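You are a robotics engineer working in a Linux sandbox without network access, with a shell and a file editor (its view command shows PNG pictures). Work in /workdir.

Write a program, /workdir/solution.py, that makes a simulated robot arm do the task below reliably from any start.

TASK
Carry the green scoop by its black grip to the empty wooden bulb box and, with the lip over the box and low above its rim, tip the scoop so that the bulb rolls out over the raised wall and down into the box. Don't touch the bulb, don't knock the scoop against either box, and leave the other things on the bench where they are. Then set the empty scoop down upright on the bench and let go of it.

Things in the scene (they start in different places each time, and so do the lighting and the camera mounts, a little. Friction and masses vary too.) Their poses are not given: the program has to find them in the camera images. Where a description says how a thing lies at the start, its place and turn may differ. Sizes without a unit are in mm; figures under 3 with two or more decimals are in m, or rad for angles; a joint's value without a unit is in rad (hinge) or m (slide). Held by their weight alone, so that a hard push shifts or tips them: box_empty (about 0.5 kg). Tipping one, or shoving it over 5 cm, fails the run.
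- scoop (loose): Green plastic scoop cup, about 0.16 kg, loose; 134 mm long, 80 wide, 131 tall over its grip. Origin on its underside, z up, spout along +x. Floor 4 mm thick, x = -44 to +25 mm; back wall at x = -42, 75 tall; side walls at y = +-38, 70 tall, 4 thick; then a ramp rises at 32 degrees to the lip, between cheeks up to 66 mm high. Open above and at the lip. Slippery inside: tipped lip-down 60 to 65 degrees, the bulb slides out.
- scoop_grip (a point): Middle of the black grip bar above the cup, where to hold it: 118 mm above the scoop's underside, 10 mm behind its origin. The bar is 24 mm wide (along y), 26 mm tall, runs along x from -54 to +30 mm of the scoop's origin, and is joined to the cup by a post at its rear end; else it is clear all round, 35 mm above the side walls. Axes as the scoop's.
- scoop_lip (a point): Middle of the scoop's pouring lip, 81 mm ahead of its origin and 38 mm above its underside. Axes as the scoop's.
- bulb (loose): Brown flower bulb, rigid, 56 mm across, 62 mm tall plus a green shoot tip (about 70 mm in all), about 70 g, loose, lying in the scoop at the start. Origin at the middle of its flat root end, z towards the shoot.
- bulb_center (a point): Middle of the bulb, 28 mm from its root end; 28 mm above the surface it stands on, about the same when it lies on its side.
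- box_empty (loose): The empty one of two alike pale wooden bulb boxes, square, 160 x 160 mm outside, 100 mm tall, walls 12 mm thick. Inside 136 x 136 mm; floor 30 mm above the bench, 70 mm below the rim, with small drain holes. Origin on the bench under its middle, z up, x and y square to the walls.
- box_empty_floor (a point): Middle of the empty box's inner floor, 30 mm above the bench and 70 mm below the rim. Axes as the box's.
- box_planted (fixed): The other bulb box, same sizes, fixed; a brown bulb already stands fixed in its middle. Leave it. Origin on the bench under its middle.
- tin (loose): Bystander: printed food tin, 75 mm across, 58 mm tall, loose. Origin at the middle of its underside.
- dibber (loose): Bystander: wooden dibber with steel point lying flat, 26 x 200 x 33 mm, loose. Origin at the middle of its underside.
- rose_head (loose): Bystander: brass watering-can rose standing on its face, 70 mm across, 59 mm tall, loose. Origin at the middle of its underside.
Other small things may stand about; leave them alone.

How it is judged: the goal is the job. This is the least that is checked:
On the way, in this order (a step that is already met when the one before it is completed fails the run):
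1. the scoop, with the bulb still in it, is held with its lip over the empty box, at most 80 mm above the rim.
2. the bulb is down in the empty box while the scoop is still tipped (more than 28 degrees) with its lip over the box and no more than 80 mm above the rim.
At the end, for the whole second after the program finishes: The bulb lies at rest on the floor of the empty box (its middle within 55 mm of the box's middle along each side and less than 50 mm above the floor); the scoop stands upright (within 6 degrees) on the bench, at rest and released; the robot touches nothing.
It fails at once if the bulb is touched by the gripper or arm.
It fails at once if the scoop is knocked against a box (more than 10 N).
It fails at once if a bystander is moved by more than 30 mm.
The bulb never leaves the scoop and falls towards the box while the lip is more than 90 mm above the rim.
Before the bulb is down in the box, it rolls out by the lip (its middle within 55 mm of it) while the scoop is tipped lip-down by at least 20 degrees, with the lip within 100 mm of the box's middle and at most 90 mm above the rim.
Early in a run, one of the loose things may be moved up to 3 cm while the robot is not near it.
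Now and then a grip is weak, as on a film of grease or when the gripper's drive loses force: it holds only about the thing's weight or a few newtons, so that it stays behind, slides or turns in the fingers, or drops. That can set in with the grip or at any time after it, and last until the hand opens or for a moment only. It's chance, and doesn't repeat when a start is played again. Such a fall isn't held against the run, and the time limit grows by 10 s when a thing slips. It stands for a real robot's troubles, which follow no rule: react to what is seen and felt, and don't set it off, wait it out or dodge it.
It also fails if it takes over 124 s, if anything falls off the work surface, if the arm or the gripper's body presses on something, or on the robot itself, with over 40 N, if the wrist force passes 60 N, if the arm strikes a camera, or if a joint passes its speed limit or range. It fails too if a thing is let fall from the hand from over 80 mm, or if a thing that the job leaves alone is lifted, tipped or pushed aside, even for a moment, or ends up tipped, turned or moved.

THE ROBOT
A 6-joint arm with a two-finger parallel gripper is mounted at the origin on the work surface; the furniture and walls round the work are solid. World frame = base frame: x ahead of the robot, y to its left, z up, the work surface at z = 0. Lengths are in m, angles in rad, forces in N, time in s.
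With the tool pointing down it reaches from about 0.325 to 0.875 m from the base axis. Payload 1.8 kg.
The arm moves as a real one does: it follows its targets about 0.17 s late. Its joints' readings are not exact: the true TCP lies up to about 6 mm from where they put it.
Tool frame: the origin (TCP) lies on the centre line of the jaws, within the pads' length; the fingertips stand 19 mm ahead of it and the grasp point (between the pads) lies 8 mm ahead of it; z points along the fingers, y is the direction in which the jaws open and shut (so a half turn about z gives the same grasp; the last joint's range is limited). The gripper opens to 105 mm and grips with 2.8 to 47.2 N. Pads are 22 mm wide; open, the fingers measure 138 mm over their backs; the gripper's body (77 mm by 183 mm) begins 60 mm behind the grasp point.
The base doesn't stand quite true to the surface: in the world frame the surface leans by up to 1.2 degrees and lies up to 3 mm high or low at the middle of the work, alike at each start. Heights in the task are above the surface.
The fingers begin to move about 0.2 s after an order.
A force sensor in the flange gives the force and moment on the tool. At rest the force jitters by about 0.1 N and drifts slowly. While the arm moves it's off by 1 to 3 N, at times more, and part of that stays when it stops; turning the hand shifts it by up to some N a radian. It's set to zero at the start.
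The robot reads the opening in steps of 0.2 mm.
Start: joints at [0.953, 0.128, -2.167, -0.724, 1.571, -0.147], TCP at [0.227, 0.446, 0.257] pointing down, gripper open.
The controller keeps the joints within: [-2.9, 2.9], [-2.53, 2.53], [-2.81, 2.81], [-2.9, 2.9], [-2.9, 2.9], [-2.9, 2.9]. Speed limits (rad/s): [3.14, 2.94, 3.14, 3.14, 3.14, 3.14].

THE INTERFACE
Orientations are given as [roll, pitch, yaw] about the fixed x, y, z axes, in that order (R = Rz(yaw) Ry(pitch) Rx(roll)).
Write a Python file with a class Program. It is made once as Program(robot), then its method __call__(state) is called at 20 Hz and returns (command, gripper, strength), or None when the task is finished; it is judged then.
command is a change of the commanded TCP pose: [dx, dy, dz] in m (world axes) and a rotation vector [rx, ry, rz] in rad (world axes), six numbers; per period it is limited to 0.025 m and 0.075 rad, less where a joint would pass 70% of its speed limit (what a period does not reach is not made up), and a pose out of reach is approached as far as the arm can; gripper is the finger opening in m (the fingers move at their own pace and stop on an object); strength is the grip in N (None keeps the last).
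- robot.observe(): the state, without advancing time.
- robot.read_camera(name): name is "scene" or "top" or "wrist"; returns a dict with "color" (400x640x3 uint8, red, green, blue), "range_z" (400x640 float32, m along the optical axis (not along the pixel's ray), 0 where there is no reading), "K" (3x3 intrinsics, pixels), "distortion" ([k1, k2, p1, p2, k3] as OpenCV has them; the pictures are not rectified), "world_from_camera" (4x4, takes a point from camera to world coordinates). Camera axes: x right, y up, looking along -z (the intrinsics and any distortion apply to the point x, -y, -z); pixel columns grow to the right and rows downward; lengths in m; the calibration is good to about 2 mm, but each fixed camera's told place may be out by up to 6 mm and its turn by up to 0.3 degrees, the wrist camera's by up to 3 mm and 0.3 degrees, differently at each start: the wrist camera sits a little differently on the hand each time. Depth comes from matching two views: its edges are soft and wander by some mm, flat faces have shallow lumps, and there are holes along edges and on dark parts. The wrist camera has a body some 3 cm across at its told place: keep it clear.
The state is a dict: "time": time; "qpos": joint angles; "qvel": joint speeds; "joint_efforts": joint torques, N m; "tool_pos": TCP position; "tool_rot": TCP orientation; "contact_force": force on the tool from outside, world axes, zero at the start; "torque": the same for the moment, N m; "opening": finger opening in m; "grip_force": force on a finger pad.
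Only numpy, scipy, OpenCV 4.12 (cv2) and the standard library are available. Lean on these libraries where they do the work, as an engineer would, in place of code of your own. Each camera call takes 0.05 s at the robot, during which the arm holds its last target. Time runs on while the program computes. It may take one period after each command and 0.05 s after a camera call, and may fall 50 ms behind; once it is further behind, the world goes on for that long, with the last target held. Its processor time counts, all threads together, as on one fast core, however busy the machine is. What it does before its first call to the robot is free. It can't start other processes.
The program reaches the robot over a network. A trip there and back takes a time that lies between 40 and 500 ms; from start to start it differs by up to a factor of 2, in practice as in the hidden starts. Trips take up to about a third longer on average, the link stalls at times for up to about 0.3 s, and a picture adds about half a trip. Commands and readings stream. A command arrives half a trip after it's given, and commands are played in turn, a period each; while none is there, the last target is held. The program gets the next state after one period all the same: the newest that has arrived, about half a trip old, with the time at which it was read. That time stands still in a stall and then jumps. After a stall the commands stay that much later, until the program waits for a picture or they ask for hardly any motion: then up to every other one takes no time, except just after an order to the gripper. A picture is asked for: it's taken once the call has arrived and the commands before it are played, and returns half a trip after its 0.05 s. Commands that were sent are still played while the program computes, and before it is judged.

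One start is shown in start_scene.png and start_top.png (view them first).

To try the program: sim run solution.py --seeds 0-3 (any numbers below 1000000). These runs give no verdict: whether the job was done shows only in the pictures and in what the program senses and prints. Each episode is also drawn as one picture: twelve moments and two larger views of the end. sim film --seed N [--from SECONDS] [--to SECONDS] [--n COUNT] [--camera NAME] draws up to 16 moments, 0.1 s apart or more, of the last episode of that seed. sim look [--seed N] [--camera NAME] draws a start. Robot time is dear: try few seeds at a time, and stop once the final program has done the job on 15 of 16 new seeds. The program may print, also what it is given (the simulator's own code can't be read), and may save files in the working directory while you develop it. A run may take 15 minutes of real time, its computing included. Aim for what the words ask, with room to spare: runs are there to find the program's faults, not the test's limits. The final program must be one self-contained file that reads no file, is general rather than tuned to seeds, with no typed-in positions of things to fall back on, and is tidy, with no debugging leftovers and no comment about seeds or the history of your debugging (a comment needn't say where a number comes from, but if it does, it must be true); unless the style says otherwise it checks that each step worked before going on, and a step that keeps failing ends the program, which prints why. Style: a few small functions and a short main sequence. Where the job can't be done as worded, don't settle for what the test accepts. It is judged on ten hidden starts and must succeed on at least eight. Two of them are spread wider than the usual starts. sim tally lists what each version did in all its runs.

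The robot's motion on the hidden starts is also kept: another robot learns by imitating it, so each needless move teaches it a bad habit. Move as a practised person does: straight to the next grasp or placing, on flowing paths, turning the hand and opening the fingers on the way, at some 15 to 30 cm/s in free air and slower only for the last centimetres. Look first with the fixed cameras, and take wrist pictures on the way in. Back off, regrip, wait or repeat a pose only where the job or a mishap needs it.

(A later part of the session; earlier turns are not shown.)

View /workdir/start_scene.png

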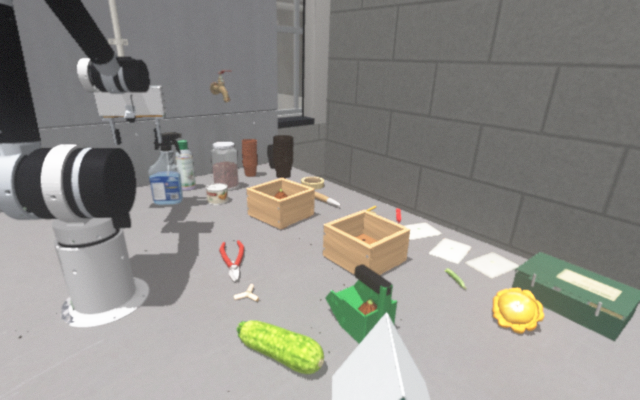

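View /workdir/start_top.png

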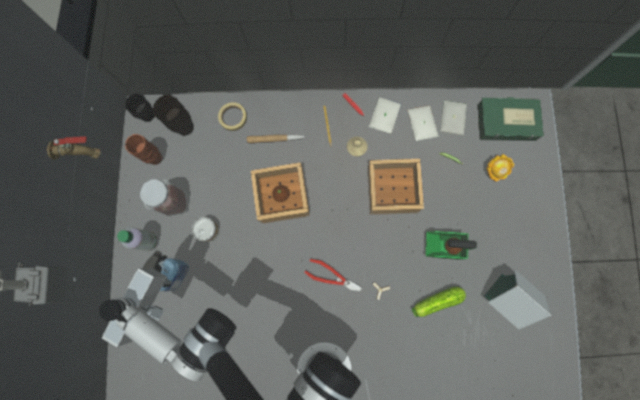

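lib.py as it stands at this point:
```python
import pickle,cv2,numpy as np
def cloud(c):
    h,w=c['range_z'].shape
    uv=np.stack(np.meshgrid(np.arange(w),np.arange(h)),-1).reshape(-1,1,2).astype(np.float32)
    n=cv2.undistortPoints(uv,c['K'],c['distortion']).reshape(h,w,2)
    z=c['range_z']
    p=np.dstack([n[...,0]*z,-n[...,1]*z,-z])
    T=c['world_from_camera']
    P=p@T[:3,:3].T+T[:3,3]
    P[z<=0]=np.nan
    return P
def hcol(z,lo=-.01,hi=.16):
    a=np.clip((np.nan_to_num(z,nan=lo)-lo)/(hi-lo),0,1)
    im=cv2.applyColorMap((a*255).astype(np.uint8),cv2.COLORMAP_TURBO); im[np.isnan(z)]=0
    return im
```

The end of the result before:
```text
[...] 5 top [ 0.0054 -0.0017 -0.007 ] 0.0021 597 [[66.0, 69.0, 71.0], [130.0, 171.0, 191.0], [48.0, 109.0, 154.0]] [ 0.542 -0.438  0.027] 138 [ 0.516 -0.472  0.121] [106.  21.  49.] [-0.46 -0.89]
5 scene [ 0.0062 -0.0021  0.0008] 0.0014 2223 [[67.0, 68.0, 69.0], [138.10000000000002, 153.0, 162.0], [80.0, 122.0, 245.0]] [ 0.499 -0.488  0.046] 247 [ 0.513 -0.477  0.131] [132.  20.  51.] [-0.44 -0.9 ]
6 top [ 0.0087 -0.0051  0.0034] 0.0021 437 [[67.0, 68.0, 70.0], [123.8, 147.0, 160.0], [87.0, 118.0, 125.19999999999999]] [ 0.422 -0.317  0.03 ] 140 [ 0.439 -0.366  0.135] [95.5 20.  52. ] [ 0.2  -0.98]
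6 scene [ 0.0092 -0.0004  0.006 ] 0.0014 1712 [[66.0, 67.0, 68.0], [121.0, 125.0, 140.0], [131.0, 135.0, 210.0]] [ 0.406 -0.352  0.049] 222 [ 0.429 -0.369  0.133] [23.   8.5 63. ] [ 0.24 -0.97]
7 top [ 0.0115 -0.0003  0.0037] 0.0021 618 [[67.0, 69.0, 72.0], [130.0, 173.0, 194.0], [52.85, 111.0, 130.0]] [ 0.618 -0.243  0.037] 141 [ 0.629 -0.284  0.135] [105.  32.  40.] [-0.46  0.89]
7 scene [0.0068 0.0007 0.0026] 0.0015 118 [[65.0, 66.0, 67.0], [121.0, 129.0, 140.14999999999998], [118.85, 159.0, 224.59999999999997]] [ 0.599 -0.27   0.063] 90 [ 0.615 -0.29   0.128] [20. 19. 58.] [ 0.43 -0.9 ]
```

```bash
cd /workdir; mkdir -p d2; cat > probe2.py <<'E'
import pickle, numpy as np
from scipy.spatial.transform import Rotation as Ro
class Program:
    def __init__(s, robot):
        s.r=robot; s.st=robot.observe(); s.log=[]; s.pics=[]
        s.p=s.st['tool_pos'].copy(); s.R=Ro.from_euler('xyz',s.st['tool_rot']); s.g=.1; s.gen=s.main()
    def go(s,p,R,T):
        n=int(T*20);p0=s.p.copy();R0=s.R;w=(R*R0.inv()).as_rotvec()
        for i in range(1,n+1):
            u=i/n;u=u*u*(3-2*u)
            pp=p0+(np.array(p)-p0)*u;RR=Ro.from_rotvec(w*u)*R0
            c=np.r_[pp-s.p,(RR*s.R.inv()).as_rotvec()];s.p=pp;s.R=RR
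            yield c
    def wait(s,T):
        for i in range(int(T*20)): yield np.zeros(6)
    def pic(s,names=('wrist',)):
        for n in names:
            c=s.r.read_camera(n);c['name']=n;c['t0']=s.st['time'];c['state']=s.r.observe();c['cmd']=(s.p.copy(),s.R.as_matrix());s.pics.append(c)
    def main(s):
        yaw=1.10
        def T(yaw,pitch): return Ro.from_euler('ZYX',[yaw,pitch,np.pi])
        G=np.array([.515,-.473,.119])
        R=T(yaw,-.5);z=R.as_matrix()[:,2]
        yield from s.go([.24,.33,.33],s.R,1)
        yield from s.go([.45,-.1,.3],T(.3,0),2)
        s.g=.07
        yield from s.go(G-z*.1,R,2)
        s.pic()
        yield from s.wait(.5)
        s.pic(('wrist','top'))
        yield from s.go(G-z*.008,R,1)
        s.g=0
        yield from s.wait(1)
        s.pic()
        yield from s.go(s.p+[0,0,.135],R,1)
        s.pic()
        yaw=1.57
        gl=np.array([-.091,0,.08])
        lip=np.array([.475,.09,.165])
        def at(lip,tip):
            R=T(yaw,-.5+tip);return lip+Ro.from_euler('ZY',[yaw,tip]).apply(gl)-.008*R.as_matrix()[:,2],R
        yield from s.go(*at(lip,0),2.5)
        s.pic(('wrist','top'))
        for k in range(1,8):
            yield from s.go(*at(lip-[0,0,.005*k],k*.175),.5)
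            if k in(4,7): s.pic()
        yield from s.wait(.5)
        s.pic(('wrist','top','scene'))
        yield from s.go(*at(lip,0),1.5)
        yield from s.go([.45,-.13,.26],T(2.2,-.5),1.5)
        yield from s.go([.35,-.15,.145],T(2.2,-.5),1.2)
        yield from s.go([.35,-.15,.120],T(2.2,-.5),1.5)
        s.g=.07
        yield from s.wait(.6)
        yield from s.go([.35,-.15,.22],T(2.2,-.5),.8)
        s.pic()
        pickle.dump((s.log,s.pics),open('/workdir/d2/p.pkl','wb'))
    def __call__(s,st):
        s.st=st;s.log.append(dict(st,cp=s.p.copy(),cR=s.R.as_matrix(),g=s.g))
        c=next(s.gen,None)
        return None if c is None else (c,s.g,40.)
E
sim run probe2.py --seeds 5
```

```text
seed 5: stopped at 28.39 s: the force at the wrist passed 60 N (28.39 s)
  peaks (forces smoothed over 0.04 s; joint_speed as a share of its limit): {'wrist_N': 60.4, 'joint_speed': 0.38}
seed 5 drawn, picture: /workdir/pics/film_9_5.png
1 run
```

View /workdir/pics/film_9_5.png

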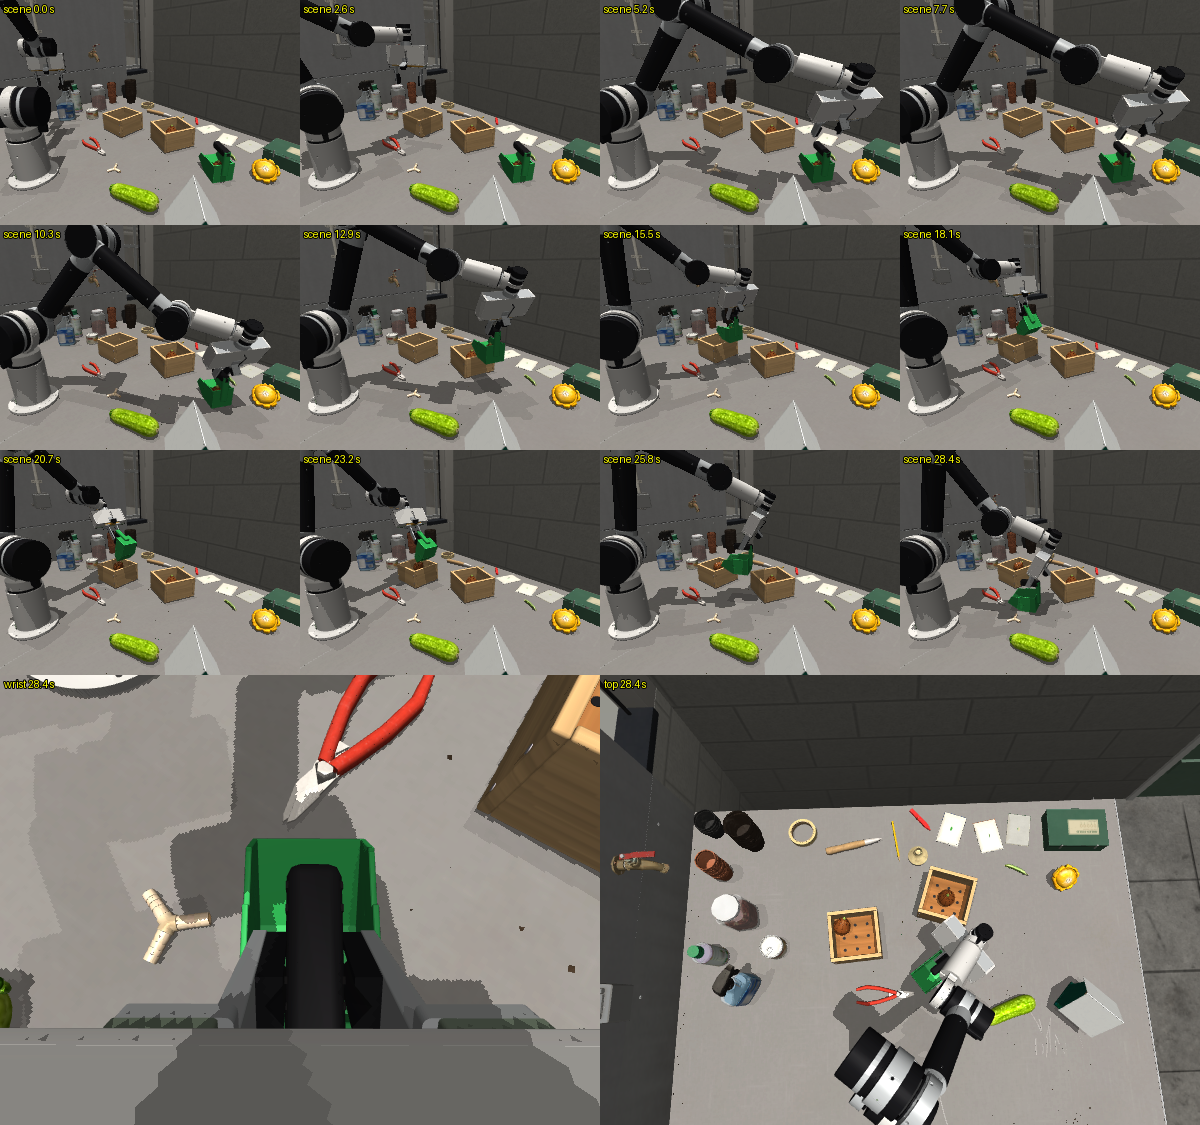

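```bash
cd /workdir; python3 - <<'E'
s=open('probe2.py').read()
s=s.replace("""        yield from s.go([.35,-.15,.120],T(2.2,-.5),1.5)
""","""        pickle.dump((s.log,s.pics),open('/workdir/d2/p.pkl','wb'))
        yield from s.wait(.4)
        f0=s.st['contact_force'][2]
        for c in range(60):
            if s.st['contact_force'][2]-f0>2: break
            s.p=s.p+[0,0,-.0005]
            yield np.array([0,0,-.0005,0,0,0])
        yield from s.wait(.6)
        pickle.dump((s.log,s.pics),open('/workdir/d2/p.pkl','wb'))
""").replace("yaw=1.57","yaw=0.3").replace("[.475,.09,.165]","[.44,.115,.165]").replace("[.35,-.15,.145],T(2.2,-.5)","[.35,-.15,.14],T(1.2,-.5)").replace("2.2,-.5","1.2,-.5")
open('probe2.py','w').write(s)
E
sim run probe2.py --seeds 5
python3 - <<'E'
from lib import *
from scipy.spatial.transform import Rotation as Ro
np.set_printoptions(precision=3,suppress=True,linewidth=200)
log,pics=pickle.load(open('d2/p.pkl','rb'))
for i,l in enumerate(log):
  if i%4==0 or i>len(log)-70: print(i,round(l['time'],2),l['cp']*1000,(l['tool_pos']-l['cp'])*1000,l['contact_force'].round(1),l['torque'].round(2),round(l['opening'],4),round(l['grip_force'],1))
rows=[]
for c in pics:
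  st=c['state'];T=np.eye(4);T[:3,:3]=Ro.from_euler('xyz',st['tool_rot']).as_matrix();T[:3,3]=st['tool_pos']
  print(c['name'],round(c['t0'],2),round(st['time'],2),st['tool_pos']-c['cmd'][0],(np.linalg.inv(T)@c['world_from_camera'])[:3,3]*1000)
  if c['name']=='wrist': rows.append(cv2.resize(np.hstack([c['color'][...,::-1],hcol(np.where(c['range_z']>0,c['range_z'],np.nan),.05,.4)]),None,fx=.65,fy=.65))
if len(rows)%2: rows.append(rows[0]*0)
cv2.imwrite('m.png',np.vstack([np.hstack(rows[i:i+2]) for i in range(0,len(rows),2)]))
E
```

View /workdir/m.png

```text
seed 5: ran (34.1 s)
  peaks (forces smoothed over 0.04 s; joint_speed as a share of its limit): {'wrist_N': 3.87, 'joint_speed': 0.65}
seed 5 drawn, picture: /workdir/pics/film_10_5.png
1 run
0 0.0 [226.476 445.183 256.596] [0. 0. 0.] [0. 0. 0.] [-0.01 -0.   -0.  ] 0.1053 0.0
4 0.02 [227.882 433.204 264.23 ] [-1.404 11.965 -7.645] [ 0.2  0.  -0.2] [-0.01 -0.    0.  ] 0.1053 0.0
8 0.22 [231.236 404.638 282.434] [ -4.76   40.533 -25.862] [-0.  -0.4 -0.2] [ 0. -0.  0.] 0.1053 0.0
12 0.42 [235.239 370.544 304.162] [ -8.651  74.236 -44.683] [ 0.1  1.  -0.3] [ 0.04 -0.01 -0.01] 0.1039 0.0
16 0.61 [238.593 341.979 322.366] [ -8.967  86.77  -49.148] [-0.1  0.1  0.1] [-0.  0. -0.] 0.1001 0.0
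20 0.82 [240. 330. 330.] [ -6.198  67.024 -35.283] [ 0.6  0.1 -0.4] [-0.01  0.01  0.01] 0.1001 0.0
24 1.0 [245.88 317.96 329.16] [ -8.316  48.94  -14.208] [-0.7  0.6  1.1] [-0.03  0.01  0.  ] 0.1001 0.0
28 1.22 [261.84 285.28 326.88] [-21.22   55.324   5.639] [-0.6 -0.1  0.9] [-0.03 -0.01  0.01] 0.1001 0.0
32 1.42 [285.36 237.12 323.52] [-43.466  92.354   8.596] [-0.  -0.6 -0. ] [-0.01  0.    0.  ] 0.1001 0.0
36 1.62 [313.92 178.64 319.44] [-63.058 131.007   9.109] [ 0.5  1.6 -0.6] [ 0.03  0.   -0.  ] 0.1001 0.0
40 1.82 [345. 115. 315.] [-75.752 157.69   11.737] [ 0.3 -0.2 -0. ] [ 0.03 -0.03 -0.  ] 0.1001 0.0
44 2.02 [376.08  51.36 310.56] [-81.559 170.548  13.24 ] [1.  0.2 1. ] [ 0.02 -0.02 -0.02] 0.1001 0.0
48 2.22 [404.64  -7.12 306.48] [-82.001 168.958  12.195] [ 1.5  0.8 -0.1] [ 0.03 -0.08 -0.01] 0.1001 0.0
52 2.41 [428.16 -55.28 303.12] [-77.291 156.342  13.266] [ 0.2 -1.3  0.1] [ 0.01 -0.09 -0.03] 0.1001 0.0
56 2.62 [444.12 -87.96 300.84] [-65.096 124.776   6.137] [2.1 0.6 0.3] [-0.02 -0.12 -0.04] 0.1001 0.0
60 2.82 [ 450. -100.  300.] [-43.989  81.549   3.06 ] [ 3.  -0.8  0.9] [-0.03 -0.15 -0.04] 0.1001 0.0
64 3.01 [ 451.211 -111.64   297.389] [-24.84   50.855   2.317] [ 2.8 -1.1 -0.2] [-0.07 -0.15 -0.04] 0.1001 0.0
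68 3.22 [ 454.498 -143.236  290.303] [-11.945  52.957   8.977] [ 3.7 -0.7  0.7] [-0.03 -0.19 -0.07] 0.1001 0.0
72 3.41 [ 459.343 -189.797  279.86 ] [-10.579  89.496  19.849] [ 1.5  0.1 -0.2] [-0.   -0.16 -0.06] 0.0997 0.0
76 3.6 [ 465.225 -246.336  267.179] [-13.161 129.449  30.848] [ 1.5  0.9 -0. ] [ 0.02 -0.12 -0.07] 0.0732 0.0
80 3.82 [ 471.627 -307.863  253.379] [-15.499 153.432  35.953] [ 1.9 -0.2 -0.8] [-0.02 -0.06 -0.03] 0.0699 0.0
84 4.01 [ 478.028 -369.391  239.579] [-17.342 169.825  39.082] [ 2.7 -1.7  0.1] [-0.17 -0.04 -0.03] 0.0699 0.0
88 4.22 [ 483.911 -425.93   226.898] [-17.857 182.67   43.625] [ 1.7 -0.2  1.2] [-0.08  0.03  0.01] 0.0699 0.0
92 4.42 [ 488.755 -472.491  216.455] [-15.142 168.383  42.066] [ 1.2 -0.2  0.7] [-0.16  0.09  0.02] 0.0699 0.0
96 4.61 [ 492.042 -504.086  209.369] [-12.596 140.895  35.445] [ 0.3 -0.7 -0.5] [-0.25  0.15  0.05] 0.0699 0.0
100 4.8 [ 493.253 -515.727  206.758] [-8.438 97.462 25.388] [-1.5 -1.7 -1. ] [-0.35  0.19  0.05] 0.0699 0.0
104 5.7 [ 493.253 -515.727  206.758] [0.604 0.305 2.359] [-1.  -3.2 -0.3] [-0.47  0.21  0.1 ] 0.0699 0.0
108 5.89 [ 493.253 -515.727  206.758] [0.562 0.404 1.784] [-1.1 -3.2  0.2] [-0.46  0.23  0.09] 0.0699 0.0
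112 7.35 [ 493.814 -514.626  204.498] [-0.996 -1.238  2.923] [-1.1 -2.8  0.1] [-0.48  0.23  0.1 ] 0.0699 0.0
116 7.55 [ 497.575 -507.236  189.319] [-4.753 -8.64  18.109] [-1.3 -2.9 -0.1] [-0.49  0.23  0.11] 0.0699 0.0
120 7.75 [ 503.257 -496.072  166.389] [-10.461 -19.817  41.039] [-1.  -2.8  0.2] [-0.48  0.24  0.1 ] 0.0699 0.0
124 7.95 [ 508.939 -484.909  143.46 ] [-15.142 -32.133  61.769] [-1.  -3.   0.9] [-0.46  0.25  0.08] 0.0699 0.0
128 8.15 [ 512.7   -477.519  128.281] [-16.388 -30.599  56.338] [-1.1 -3.6  0.5] [-0.46  0.25  0.1 ] 0.0699 0.0
132 8.35 [ 513.26  -476.418  126.021] [-10.785 -20.18   35.361] [-0.7 -2.8  0.3] [-0.48  0.25  0.1 ] 0.0699 0.0
136 8.55 [ 513.26  -476.418  126.021] [-5.592 -9.727 13.972] [-0.9 -2.3  0.1] [-0.47  0.24  0.1 ] 0.0699 0.0
140 8.74 [ 513.26  -476.418  126.021] [-1.603 -2.043  2.291] [-0.9 -2.9 -0.1] [-0.47  0.27  0.12] 0.0699 0.0
144 8.95 [ 513.26  -476.418  126.021] [ 0.071 -0.23   1.292] [-1.7 -2.9  0.6] [-0.48  0.25  0.12] 0.0553 0.0
148 9.14 [ 513.26  -476.418  126.021] [0.403 0.159 1.145] [-1.6 -3.5  0.3] [-0.41  0.49  0.17] 0.0239 39.7
152 9.99 [ 513.26  -476.418  129.801] [ 0.411  0.195 -2.591] [-0.9 -3.6  1.2] [-0.48  0.25  0.08] 0.0239 39.7
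156 10.18 [ 513.26  -476.418  155.181] [  0.396   0.201 -27.981] [-0.6 -3.3  1.1] [-0.47  0.25  0.08] 0.0239 39.7
160 10.38 [ 513.26  -476.418  193.521] [  0.391   0.179 -66.307] [-1.  -3.3  1.2] [-0.49  0.25  0.09] 0.0239 39.7
164 10.59 [ 513.26  -476.418  231.861] [  -2.053    3.793 -103.189] [-1.2 -3.1 -3.2] [-0.72  0.33  0.11] 0.0239 39.7
168 10.79 [ 513.26  -476.418  257.241] [ -0.951   3.757 -96.443] [-0.4 -2.9 -2.7] [-0.66  0.31  0.1 ] 0.0239 39.7
172 11.62 [ 512.495 -473.786  260.979] [ 1.326 -1.041 -1.201] [-0.7 -2.6 -1.7] [-0.62  0.27  0.1 ] 0.0239 39.7
176 11.81 [ 506.748 -454.027  260.663] [  7.155 -21.152  -0.295] [-1.7 -3.2 -2.9] [-0.66  0.35  0.11] 0.0239 39.7
180 12.02 [ 496.219 -417.825  260.085] [ 17.785 -57.472   2.056] [-1.1 -3.  -2.3] [-0.66  0.33  0.09] 0.0239 39.7
184 12.2 [ 481.915 -368.643  259.299] [  29.275 -102.569    3.882] [-0.3 -3.6 -1.5] [-0.69  0.3   0.06] 0.0239 39.7
188 12.42 [ 464.842 -309.942  258.361] [  38.126 -136.431    3.962] [-0.4 -3.5 -1.2] [-0.69  0.33  0.1 ] 0.0239 39.7
192 12.62 [ 446.007 -245.184  257.327] [  45.881 -161.691    5.093] [-0.5 -3.3 -1.9] [-0.67  0.34  0.08] 0.0239 39.7
196 12.82 [ 426.417 -177.829  256.251] [  50.924 -177.465    5.819] [-0.8 -2.3 -2. ] [-0.62  0.4   0.09] 0.0239 39.7
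200 13.0 [ 407.079 -111.34   255.189] [  54.72  -188.97     6.279] [-2.3 -2.8 -2.6] [-0.56  0.44  0.09] 0.0239 39.7
204 13.2 [388.999 -49.177 254.196] [  55.084 -188.385    6.411] [-1.2 -1.4 -4.2] [-0.52  0.44  0.06] 0.0239 39.7
208 13.42 [373.185   5.197 253.327] [  51.132 -169.828    6.632] [-1.1 -2.4 -1.6] [-0.47  0.51  0.06] 0.0239 39.7
212 13.62 [360.642  48.321 252.638] [  45.336 -147.405    6.34 ] [-1.5 -1.  -2.7] [-0.38  0.51  0.06] 0.0239 39.7
216 13.82 [352.379  76.734 252.184] [  38.407 -116.023    8.833] [-1.6 -1.6 -2.6] [-0.32  0.61  0.06] 0.0239 39.7
220 14.02 [349.4    86.974 252.021] [ 39.009 -77.322  17.328] [-0.1 -1.3 -2. ] [-0.3   0.51  0.03] 0.0239 39.7
224 15.46 [354.982  88.701 255.605] [23.839 -5.702 22.689] [-0.6 -1.5 -1.6] [-0.25  0.52  0.04] 0.0239 39.7
228 15.67 [363.609  91.37  261.144] [15.204 -8.355 17.151] [-0.4 -1.6 -1.5] [-0.24  0.51  0.03] 0.0239 39.7
232 15.87 [367.145  92.463 262.937] [ 9.68  -9.22   9.329] [-0.6 -2.3 -2.7] [-0.25  0.59  0.04] 0.0239 39.7
236 16.07 [377.014  95.516 266.778] [  7.122 -10.287   9.019] [-0.1 -1.4 -2. ] [-0.21  0.35  0.02] 0.0239 39.7
240 16.27 [383.4    97.491 269.264] [ 7.813 -9.782 14.332] [ 0.9 -1.2 -1.6] [-0.18  0.24  0.01] 0.0239 39.7
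244 16.45 [390.394  99.655 270.52 ] [  5.044 -10.753  12.263] [ 1.2 -1.  -2.1] [-0.17  0.21 -0.02] 0.0239 39.7
248 16.67 [401.203 102.999 272.463] [  4.962 -10.966  16.119] [ 1.4 -0.6 -2.2] [-0.1   0.04 -0.02] 0.0239 39.7
252 16.85 [405.453 104.313 272.815] [  5.362 -10.664  19.904] [ 1.1 -0.9 -2.3] [-0.1   0.05 -0.02] 0.0239 39.7
256 17.07 [416.873 107.846 272.716] [  3.503 -11.499  21.703] [ 2.2 -0.8 -1.6] [-0.13 -0.08 -0.02] 0.0239 39.7
260 17.26 [424.262 110.132 272.652] [  4.831 -10.995  22.542] [ 3.4 -0.  -2. ] [ 0.   -0.34 -0.06] 0.0239 39.7
264 18.09 [431.82  112.47  271.215] [21.337 -6.335 27.106] [ 4.  -0.5 -2.2] [ 0.01 -0.48 -0.06] 0.0239 39.7
268 18.3 [443.502 116.083 268.995] [10.065 -9.933 30.097] [ 3.4 -0.3 -2.1] [ 0.03 -0.48 -0.07] 0.0237 39.9
272 18.5 [447.95  117.459 267.737] [  7.052 -11.019  32.208] [ 3.6 -0.7 -2. ] [ 0.03 -0.47 -0.08] 0.0237 40.0
276 18.7 [459.536 121.043 263.381] [  4.995 -11.559  34.95 ] [ 4.5  0.8 -2.2] [ 0.05 -0.58 -0.08] 0.0237 40.0
280 18.89 [467.033 123.362 260.561] [  6.709 -10.996  33.536] [ 4.4  0.7 -2.6] [ 0.11 -0.7  -0.11] 0.0237 40.0
284 19.09 [474.239 125.591 256.392] [  5.581 -11.279  38.084] [ 4.3  0.2 -3.1] [ 0.09 -0.72 -0.1 ] 0.0237 40.0
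288 19.3 [485.375 129.036 249.949] [  6.252 -11.131  39.144] [ 5.8  0.3 -3.3] [ 0.13 -0.88 -0.1 ] 0.0237 40.0
292 20.13 [487.505 129.695 248.717] [29.467 -3.901 26.03 ] [ 6.   0.8 -4.3] [ 0.16 -1.06 -0.13] 0.0237 40.0
296 20.33 [487.505 129.695 248.717] [29.359 -3.916 26.373] [ 5.8  0.6 -4.5] [ 0.16 -1.06 -0.13] 0.0237 40.0
300 20.53 [487.505 129.695 248.717] [29.388 -3.923 26.441] [ 5.9  0.6 -4.4] [ 0.17 -1.05 -0.13] 0.0237 40.0
304 22.58 [480.794 127.619 248.878] [36.11  -1.864 26.294] [ 5.8  0.5 -4.3] [ 0.17 -1.05 -0.13] 0.0237 40.0
308 22.79 [463.28  122.201 249.296] [53.625  3.565 25.875] [ 5.9  0.6 -4.5] [ 0.16 -1.05 -0.14] 0.0237 40.0
312 22.98 [438.892 114.657 249.88 ] [77.942 11.098 23.39 ] [ 6.5  1.1 -4.6] [ 0.17 -1.13 -0.12] 0.0237 40.0
316 23.19 [411.557 106.202 250.534] [94.616 19.105 20.627] [ 5.8  1.8 -4.1] [ 0.15 -0.98 -0.12] 0.0237 40.0
320 23.39 [385.205  98.05  251.164] [102.51   22.969  22.258] [ 6.   0.6 -2.4] [ 0.13 -0.8  -0.11] 0.0237 40.0
324 23.59 [363.763  91.417 251.677] [99.509 21.582 24.051] [ 2.4 -0.7 -2.3] [ 0.05 -0.55 -0.09] 0.0237 40.0
328 23.78 [351.16   87.519 251.979] [86.696 17.097 25.269] [ 1.8 -0.  -2.8] [-0.03 -0.24 -0.06] 0.0237 40.0
332 23.99 [350.682  84.21  252.122] [61.447 11.818 26.017] [ 1.1 -1.  -0.6] [-0.1   0.08 -0.03] 0.0237 40.0
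336 24.19 [359.863  64.409 252.851] [32.95  25.164 28.435] [-0.2 -1.4 -0.8] [-0.19  0.31 -0.  ] 0.0237 40.0
340 24.39 [375.482  30.722 254.089] [ 6.989 55.409 23.63 ] [-0.5 -0.9 -1.2] [-0.19  0.46  0.02] 0.0237 40.0
344 24.59 [394.678 -10.68  255.612] [-11.108  88.783  22.05 ] [-0.5 -1.  -0.3] [-0.2   0.34  0.02] 0.0237 40.0
348 24.79 [414.589 -53.625 257.191] [-22.433 108.577  17.788] [-0.6 -0.5 -1.5] [-0.23  0.43  0.04] 0.0237 40.0
352 24.99 [432.354 -91.941 258.6  ] [-22.869 111.129  18.135] [-0.9 -1.4 -0.8] [-0.32  0.41  0.05] 0.0237 40.0
356 25.18 [ 445.112 -119.457  259.612] [-16.564  98.389  19.862] [ 0.1 -2.9 -1. ] [-0.42  0.38  0.06] 0.0237 40.0
360 25.38 [ 450. -130.  260.] [-1.692 66.909 24.565] [-1.4 -2.7 -0.4] [-0.49  0.33  0.08] 0.0237 40.0
364 25.59 [ 442.593 -131.481  251.111] [23.033 31.568 34.318] [-1.6 -2.9 -1.6] [-0.58  0.28  0.09] 0.0237 40.0
368 25.79 [ 424.074 -135.185  228.889] [52.469 12.765 57.139] [-0.8 -3.9 -0.8] [-0.62  0.23  0.1 ] 0.0237 40.0
372 25.98 [ 400. -140.  200.] [78.165  9.573 84.784] [-1.1 -2.7 -1.8] [-0.57  0.25  0.13] 0.0237 40.0
376 26.18 [ 375.926 -144.815  171.111] [ 92.722   8.684 103.294] [-0.8 -2.9 -0.1] [-0.59  0.21  0.09] 0.0237 40.0
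380 26.38 [ 357.407 -148.519  148.889] [ 91.011   7.944 100.749] [-0.7 -3.2 -1.2] [-0.58  0.2   0.09] 0.0237 40.0
384 26.57 [ 350. -150.  140.] [75.546  4.553 81.952] [-0.6 -2.3 -0.9] [-0.6   0.24  0.11] 0.0237 40.0
388 26.78 [ 350. -150.  140.] [51.75  -0.286 53.112] [-2.1 -3.  -1.3] [-0.59  0.27  0.11] 0.0237 40.0
392 26.98 [ 350. -150.  140.] [35.595 -3.319 33.513] [-1.1 -3.7 -1.5] [-0.64  0.23  0.11] 0.0237 40.0
396 27.18 [ 350. -150.  138.] [30.205 -4.07  29.084] [-1.2 -3.1 -1. ] [-0.6   0.22  0.11] 0.0237 40.0
400 27.38 [ 350. -150.  136.] [29.774 -4.062 30.841] [-0.9 -3.  -1.3] [-0.61  0.22  0.1 ] 0.0237 40.0
404 27.58 [ 350. -150.  134.] [29.644 -4.073 32.087] [-1.1 -3.3 -0.9] [-0.58  0.22  0.11] 0.0237 40.0
408 27.78 [ 350. -150.  132.] [29.406 -3.923 31.649] [-1.3 -3.2 -1.4] [-0.6   0.24  0.12] 0.0237 40.0
412 27.98 [ 350. -150.  130.] [29.409 -3.956 31.7  ] [-0.9 -3.2 -0.7] [-0.59  0.24  0.11] 0.0237 40.0
416 28.19 [ 350. -150.  128.] [29.409 -3.958 31.652] [-1.5 -2.7 -0.9] [-0.61  0.25  0.11] 0.0237 40.0
420 28.38 [ 350. -150.  126.] [29.409 -3.954 31.738] [-1.  -3.3 -1.3] [-0.57  0.25  0.12] 0.0237 40.0
424 28.58 [ 350. -150.  124.] [29.41  -3.95  31.741] [-1.2 -3.  -0.7] [-0.58  0.24  0.11] 0.0237 40.0
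425 28.63 [ 350.  -150.   123.5] [29.423 -3.965 31.753] [-1.3 -2.7 -0.8] [-0.6   0.26  0.1 ] 0.0237 40.0
426 28.68 [ 350. -150.  123.] [29.417 -3.973 31.752] [-1.8 -3.1 -0.7] [-0.58  0.25  0.12] 0.0237 40.0
427 28.73 [ 350.  -150.   122.5] [29.411 -3.958 31.744] [-1.7 -3.3 -0.7] [-0.58  0.25  0.1 ] 0.0237 40.0
428 28.78 [ 350. -150.  122.] [29.41  -3.968 31.746] [-1.4 -3.1 -0.9] [-0.6   0.24  0.1 ] 0.0237 40.0
429 28.83 [ 350.  -150.   121.5] [29.415 -3.961 31.744] [-1.4 -3.1 -1.3] [-0.62  0.24  0.1 ] 0.0237 40.0
430 28.88 [ 350. -150.  121.] [29.418 -3.96  31.743] [-1.  -3.3 -1.2] [-0.6   0.25  0.13] 0.0237 40.0
431 28.93 [ 350.  -150.   120.5] [29.411 -3.971 31.835] [-1.4 -3.5 -0.9] [-0.59  0.24  0.11] 0.0237 40.0
432 28.99 [ 350. -150.  120.] [29.423 -3.974 31.681] [-1.4 -3.1 -1.3] [-0.6   0.25  0.11] 0.0237 40.0
433 29.04 [ 350.  -150.   119.5] [29.412 -3.948 31.662] [-1.2 -3.1 -1.2] [-0.61  0.24  0.12] 0.0237 40.0
434 29.08 [ 350. -150.  119.] [29.428 -3.944 31.752] [-1.3 -3.2 -1.5] [-0.6   0.24  0.12] 0.0237 40.0
435 29.13 [ 350.  -150.   118.5] [29.414 -3.963 31.749] [-1.1 -3.3 -1. ] [-0.58  0.22  0.12] 0.0237 40.0
436 29.19 [ 350. -150.  118.] [29.42  -3.953 31.666] [-1.7 -3.2 -0.9] [-0.61  0.25  0.12] 0.0237 40.0
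437 29.23 [ 350.  -150.   117.5] [29.421 -3.962 31.754] [-1.3 -2.8 -0.8] [-0.59  0.23  0.1 ] 0.0237 40.0
438 29.29 [ 350. -150.  117.] [29.413 -3.967 31.668] [-1.2 -2.7 -0.9] [-0.59  0.23  0.1 ] 0.0237 40.0
439 29.33 [ 350.  -150.   116.5] [29.413 -3.952 31.742] [-1.4 -3.  -0.7] [-0.59  0.26  0.11] 0.0237 40.0
440 29.38 [ 350. -150.  116.] [29.419 -3.959 31.751] [-1.5 -3.7 -1.1] [-0.6   0.24  0.13] 0.0237 40.0
441 29.44 [ 350.  -150.   115.5] [29.416 -3.953 31.658] [-1.5 -3.  -1. ] [-0.61  0.25  0.11] 0.0237 40.0
442 29.48 [ 350. -150.  115.] [29.439 -3.976 31.777] [-1.5 -3.1 -0.9] [-0.6   0.24  0.1 ] 0.0237 40.0
443 29.54 [ 350.  -150.   114.5] [29.419 -3.961 31.67 ] [-1.1 -3.3 -1.3] [-0.62  0.26  0.12] 0.0237 40.0
444 29.57 [ 350. -150.  114.] [29.408 -3.946 31.817] [-0.9 -3.2 -1.3] [-0.59  0.26  0.13] 0.0237 40.0
445 29.64 [ 350.  -150.   113.5] [29.412 -3.955 31.661] [-1.5 -3.1 -0.8] [-0.6   0.25  0.12] 0.0237 40.0
446 29.69 [ 350. -150.  113.] [29.417 -3.962 31.663] [-1.8 -3.2 -1.1] [-0.6   0.25  0.1 ] 0.0237 40.0
447 29.73 [ 350.  -150.   112.5] [29.422 -3.973 31.764] [-1.5 -3.6 -0.5] [-0.6   0.26  0.11] 0.0237 40.0
448 29.78 [ 350. -150.  112.] [29.429 -3.973 31.767] [-1.5 -3.2 -0.7] [-0.6   0.28  0.13] 0.0237 40.0
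449 29.83 [ 350.  -150.   111.5] [29.422 -3.951 31.753] [-1.8 -3.5 -0.8] [-0.6   0.26  0.12] 0.0237 40.0
450 29.88 [ 350. -150.  111.] [29.419 -3.967 31.754] [-1.7 -3.  -0.8] [-0.62  0.25  0.11] 0.0237 40.0
451 29.93 [ 350.  -150.   110.5] [29.416 -3.954 31.751] [-1.3 -3.8 -0.7] [-0.6   0.26  0.12] 0.0237 40.0
452 29.99 [ 350. -150.  110.] [29.426 -3.967 31.674] [-1.1 -3.1 -0.4] [-0.6   0.25  0.11] 0.0237 40.0
453 30.04 [ 350. -150.  110.] [29.43  -3.968 31.179] [-1.  -3.2 -0.8] [-0.6   0.25  0.11] 0.0237 40.0
454 30.09 [ 350. -150.  110.] [29.409 -3.96  30.661] [-1.2 -2.6 -0.6] [-0.58  0.26  0.1 ] 0.0237 40.0
455 30.14 [ 350. -150.  110.] [29.428 -3.964 30.164] [-1.2 -3.3 -1. ] [-0.59  0.23  0.11] 0.0237 40.0
456 30.19 [ 350. -150.  110.] [29.408 -3.971 29.664] [-0.9 -3.  -1. ] [-0.59  0.24  0.12] 0.0237 40.0
457 30.24 [ 350. -150.  110.] [29.418 -3.947 29.163] [-1.  -3.3 -0.9] [-0.6   0.25  0.13] 0.0237 40.0
458 30.28 [ 350. -150.  110.] [29.418 -3.958 28.749] [-0.9 -2.9 -0.8] [-0.57  0.23  0.1 ] 0.0237 40.0
459 30.33 [ 350. -150.  110.] [29.421 -3.954 28.244] [-0.9 -2.8 -0.6] [-0.59  0.23  0.1 ] 0.0237 40.0
460 30.39 [ 350. -150.  110.] [29.418 -3.968 27.662] [-1.1 -2.6 -0.8] [-0.59  0.22  0.09] 0.0237 40.0
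461 30.43 [ 350. -150.  110.] [29.407 -3.956 27.235] [-0.8 -2.8 -0.8] [-0.59  0.22  0.11] 0.0237 40.0
462 30.49 [ 350. -150.  110.] [29.378 -3.922 26.687] [-1.  -3.3 -0.9] [-0.59  0.22  0.1 ] 0.0237 40.0
463 30.52 [ 350. -150.  110.] [29.342 -3.898 26.441] [-0.7 -3.1 -1. ] [-0.58  0.23  0.11] 0.0237 40.0
464 30.58 [ 350. -150.  110.] [29.329 -3.863 26.202] [-0.7 -2.6 -0.8] [-0.59  0.22  0.1 ] 0.0237 40.0
465 30.64 [ 350. -150.  110.] [29.344 -3.888 26.161] [-0.8 -3.1 -0.6] [-0.59  0.24  0.1 ] 0.0237 40.0
466 30.69 [ 350. -150.  110.] [29.397 -3.932 26.227] [-1.2 -2.9 -0.8] [-0.59  0.22  0.1 ] 0.0237 40.0
467 30.74 [ 350. -150.  110.] [29.421 -3.958 26.246] [-0.8 -2.9 -0.8] [-0.59  0.23  0.1 ] 0.0237 40.0
468 30.78 [ 350. -150.  110.] [29.404 -3.941 26.234] [-0.9 -2.8 -0.8] [-0.58  0.22  0.09] 0.0237 40.0
469 30.84 [ 350. -150.  110.] [29.417 -3.966 26.253] [-1.  -3.2 -0.9] [-0.58  0.23  0.1 ] 0.0237 40.0
470 30.88 [ 350. -150.  110.] [29.418 -3.959 26.248] [-0.9 -2.9 -0.6] [-0.58  0.23  0.09] 0.0237 40.0
471 30.94 [ 350. -150.  110.] [29.398 -3.96  26.237] [-0.9 -2.5 -0.9] [-0.58  0.22  0.1 ] 0.0237 40.0
472 30.99 [ 350. -150.  110.] [29.409 -3.949 26.238] [-1.2 -2.9 -0.8] [-0.59  0.22  0.09] 0.0237 40.0
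473 31.04 [ 350. -150.  110.] [29.411 -3.963 26.248] [-1.  -2.9 -1.1] [-0.57  0.23  0.1 ] 0.0237 40.0
474 31.08 [ 350. -150.  110.] [29.408 -3.943 26.24 ] [-0.9 -2.9 -1.4] [-0.59  0.23  0.1 ] 0.0237 40.0
475 31.14 [ 350. -150.  110.] [29.413 -3.942 26.249] [-1.3 -2.6 -0.8] [-0.59  0.23  0.11] 0.0237 40.0
476 31.18 [ 350. -150.  110.] [29.404 -3.95  26.235] [-0.8 -2.9 -0.7] [-0.55  0.21  0.1 ] 0.0241 4.0
477 31.24 [ 350.    -150.     111.235] [29.369 -3.988 24.991] [-1.4 -3.2  0.8] [-0.48  0.26  0.16] 0.0304 0.2
478 31.29 [ 350.    -150.     114.727] [29.386 -4.001 21.52 ] [-1.2 -2.8  0.7] [-0.46  0.2   0.1 ] 0.0386 0.0
479 31.34 [ 350.    -150.     120.151] [29.386 -4.003 16.086] [-1.  -3.   0.6] [-0.47  0.2   0.1 ] 0.0476 0.0
480 31.39 [ 350.    -150.     127.187] [29.376 -3.986  9.037] [-1.1 -2.9  0.9] [-0.48  0.21  0.11] 0.0569 0.0
481 31.44 [ 350.    -150.     135.513] [29.374 -3.995  0.724] [-0.8 -3.1  0.7] [-0.48  0.2   0.11] 0.0651 0.0
482 31.49 [ 350.    -150.     144.805] [29.383 -4.003 -8.563] [-1.1 -3.   0.5] [-0.49  0.18  0.11] 0.0683 0.0
483 31.53 [ 350.    -150.     154.741] [ 29.404  -4.014 -18.487] [-1.  -3.   0.6] [-0.47  0.18  0.1 ] 0.0693 0.0
484 31.59 [ 350. -150.  165.] [ 29.385  -4.007 -28.757] [-1.1 -3.   0.5] [-0.47  0.21  0.1 ] 0.0697 0.0
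485 31.64 [ 350.    -150.     175.259] [ 29.385  -4.    -39.019] [-0.8 -3.2  0.7] [-0.47  0.2   0.12] 0.0699 0.0
486 31.68 [ 350.    -150.     185.195] [ 29.386  -4.    -48.958] [-1.2 -3.1  0.7] [-0.47  0.2   0.09] 0.0699 0.0
487 31.74 [ 350.    -150.     194.487] [ 29.365  -3.979 -58.134] [-0.8 -3.6  0.6] [-0.5   0.16  0.09] 0.0699 0.0
488 31.79 [ 350.    -150.     202.812] [ 28.022  -2.676 -66.37 ] [-1.1 -3.5 -0.6] [-0.52  0.18  0.11] 0.0699 0.0
489 31.84 [ 350.    -150.     209.849] [ 25.963  -0.68  -71.967] [-1.  -2.8 -0.4] [-0.49  0.21  0.13] 0.0699 0.0
490 31.88 [ 350.    -150.     215.273] [ 25.211   0.084 -73.948] [-1.5 -2.8 -1. ] [-0.51  0.19  0.14] 0.0699 0.0
491 31.93 [ 350.    -150.     218.765] [ 25.28   -0.001 -70.942] [-0.3 -2.6 -0.8] [-0.52  0.18  0.1 ] 0.0699 0.0
492 31.98 [ 350. -150.  220.] [ 25.724  -0.417 -63.987] [-0.7 -3.4 -0.4] [-0.52  0.17  0.12] 0.0699 0.0
wrist 4.8 5.5 [0.    0.    0.001] [  74.145   -9.145 -132.475]
wrist 5.99 6.62 [0.    0.001 0.001] [  65.403   -5.174 -134.844]
top 5.99 7.24 [-0.    -0.     0.001] [ 870.09  -433.19  -884.765]
wrist 9.25 9.89 [0.    0.    0.001] [  65.391   -5.182 -134.826]
wrist 10.89 11.51 [ 0.001  0.002 -0.002] [  59.553   -5.713 -123.584]
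wrist 14.02 14.65 [ 0.031 -0.005  0.029] [  65.45     3.373 -137.123]
top 14.02 15.27 [ 0.029 -0.004  0.026] [  388.459    48.846 -1064.599]
wrist 17.26 17.89 [ 0.028 -0.004  0.023] [  53.507   -5.195 -136.734]
wrist 19.4 20.02 [ 0.029 -0.004  0.025] [  51.778   -5.17  -138.34 ]
wrist 20.53 21.15 [ 0.029 -0.004  0.026] [  65.404   -5.165 -134.844]
top 20.53 21.78 [ 0.029 -0.004  0.026] [-977.184   54.281 -631.078]
scene 20.53 22.39 [ 0.029 -0.004  0.026] [-764.126  693.275  392.905]
wrist 31.98 32.61 [ 0.028 -0.003  0.022] [  59.341   -5.396 -122.74 ]
```

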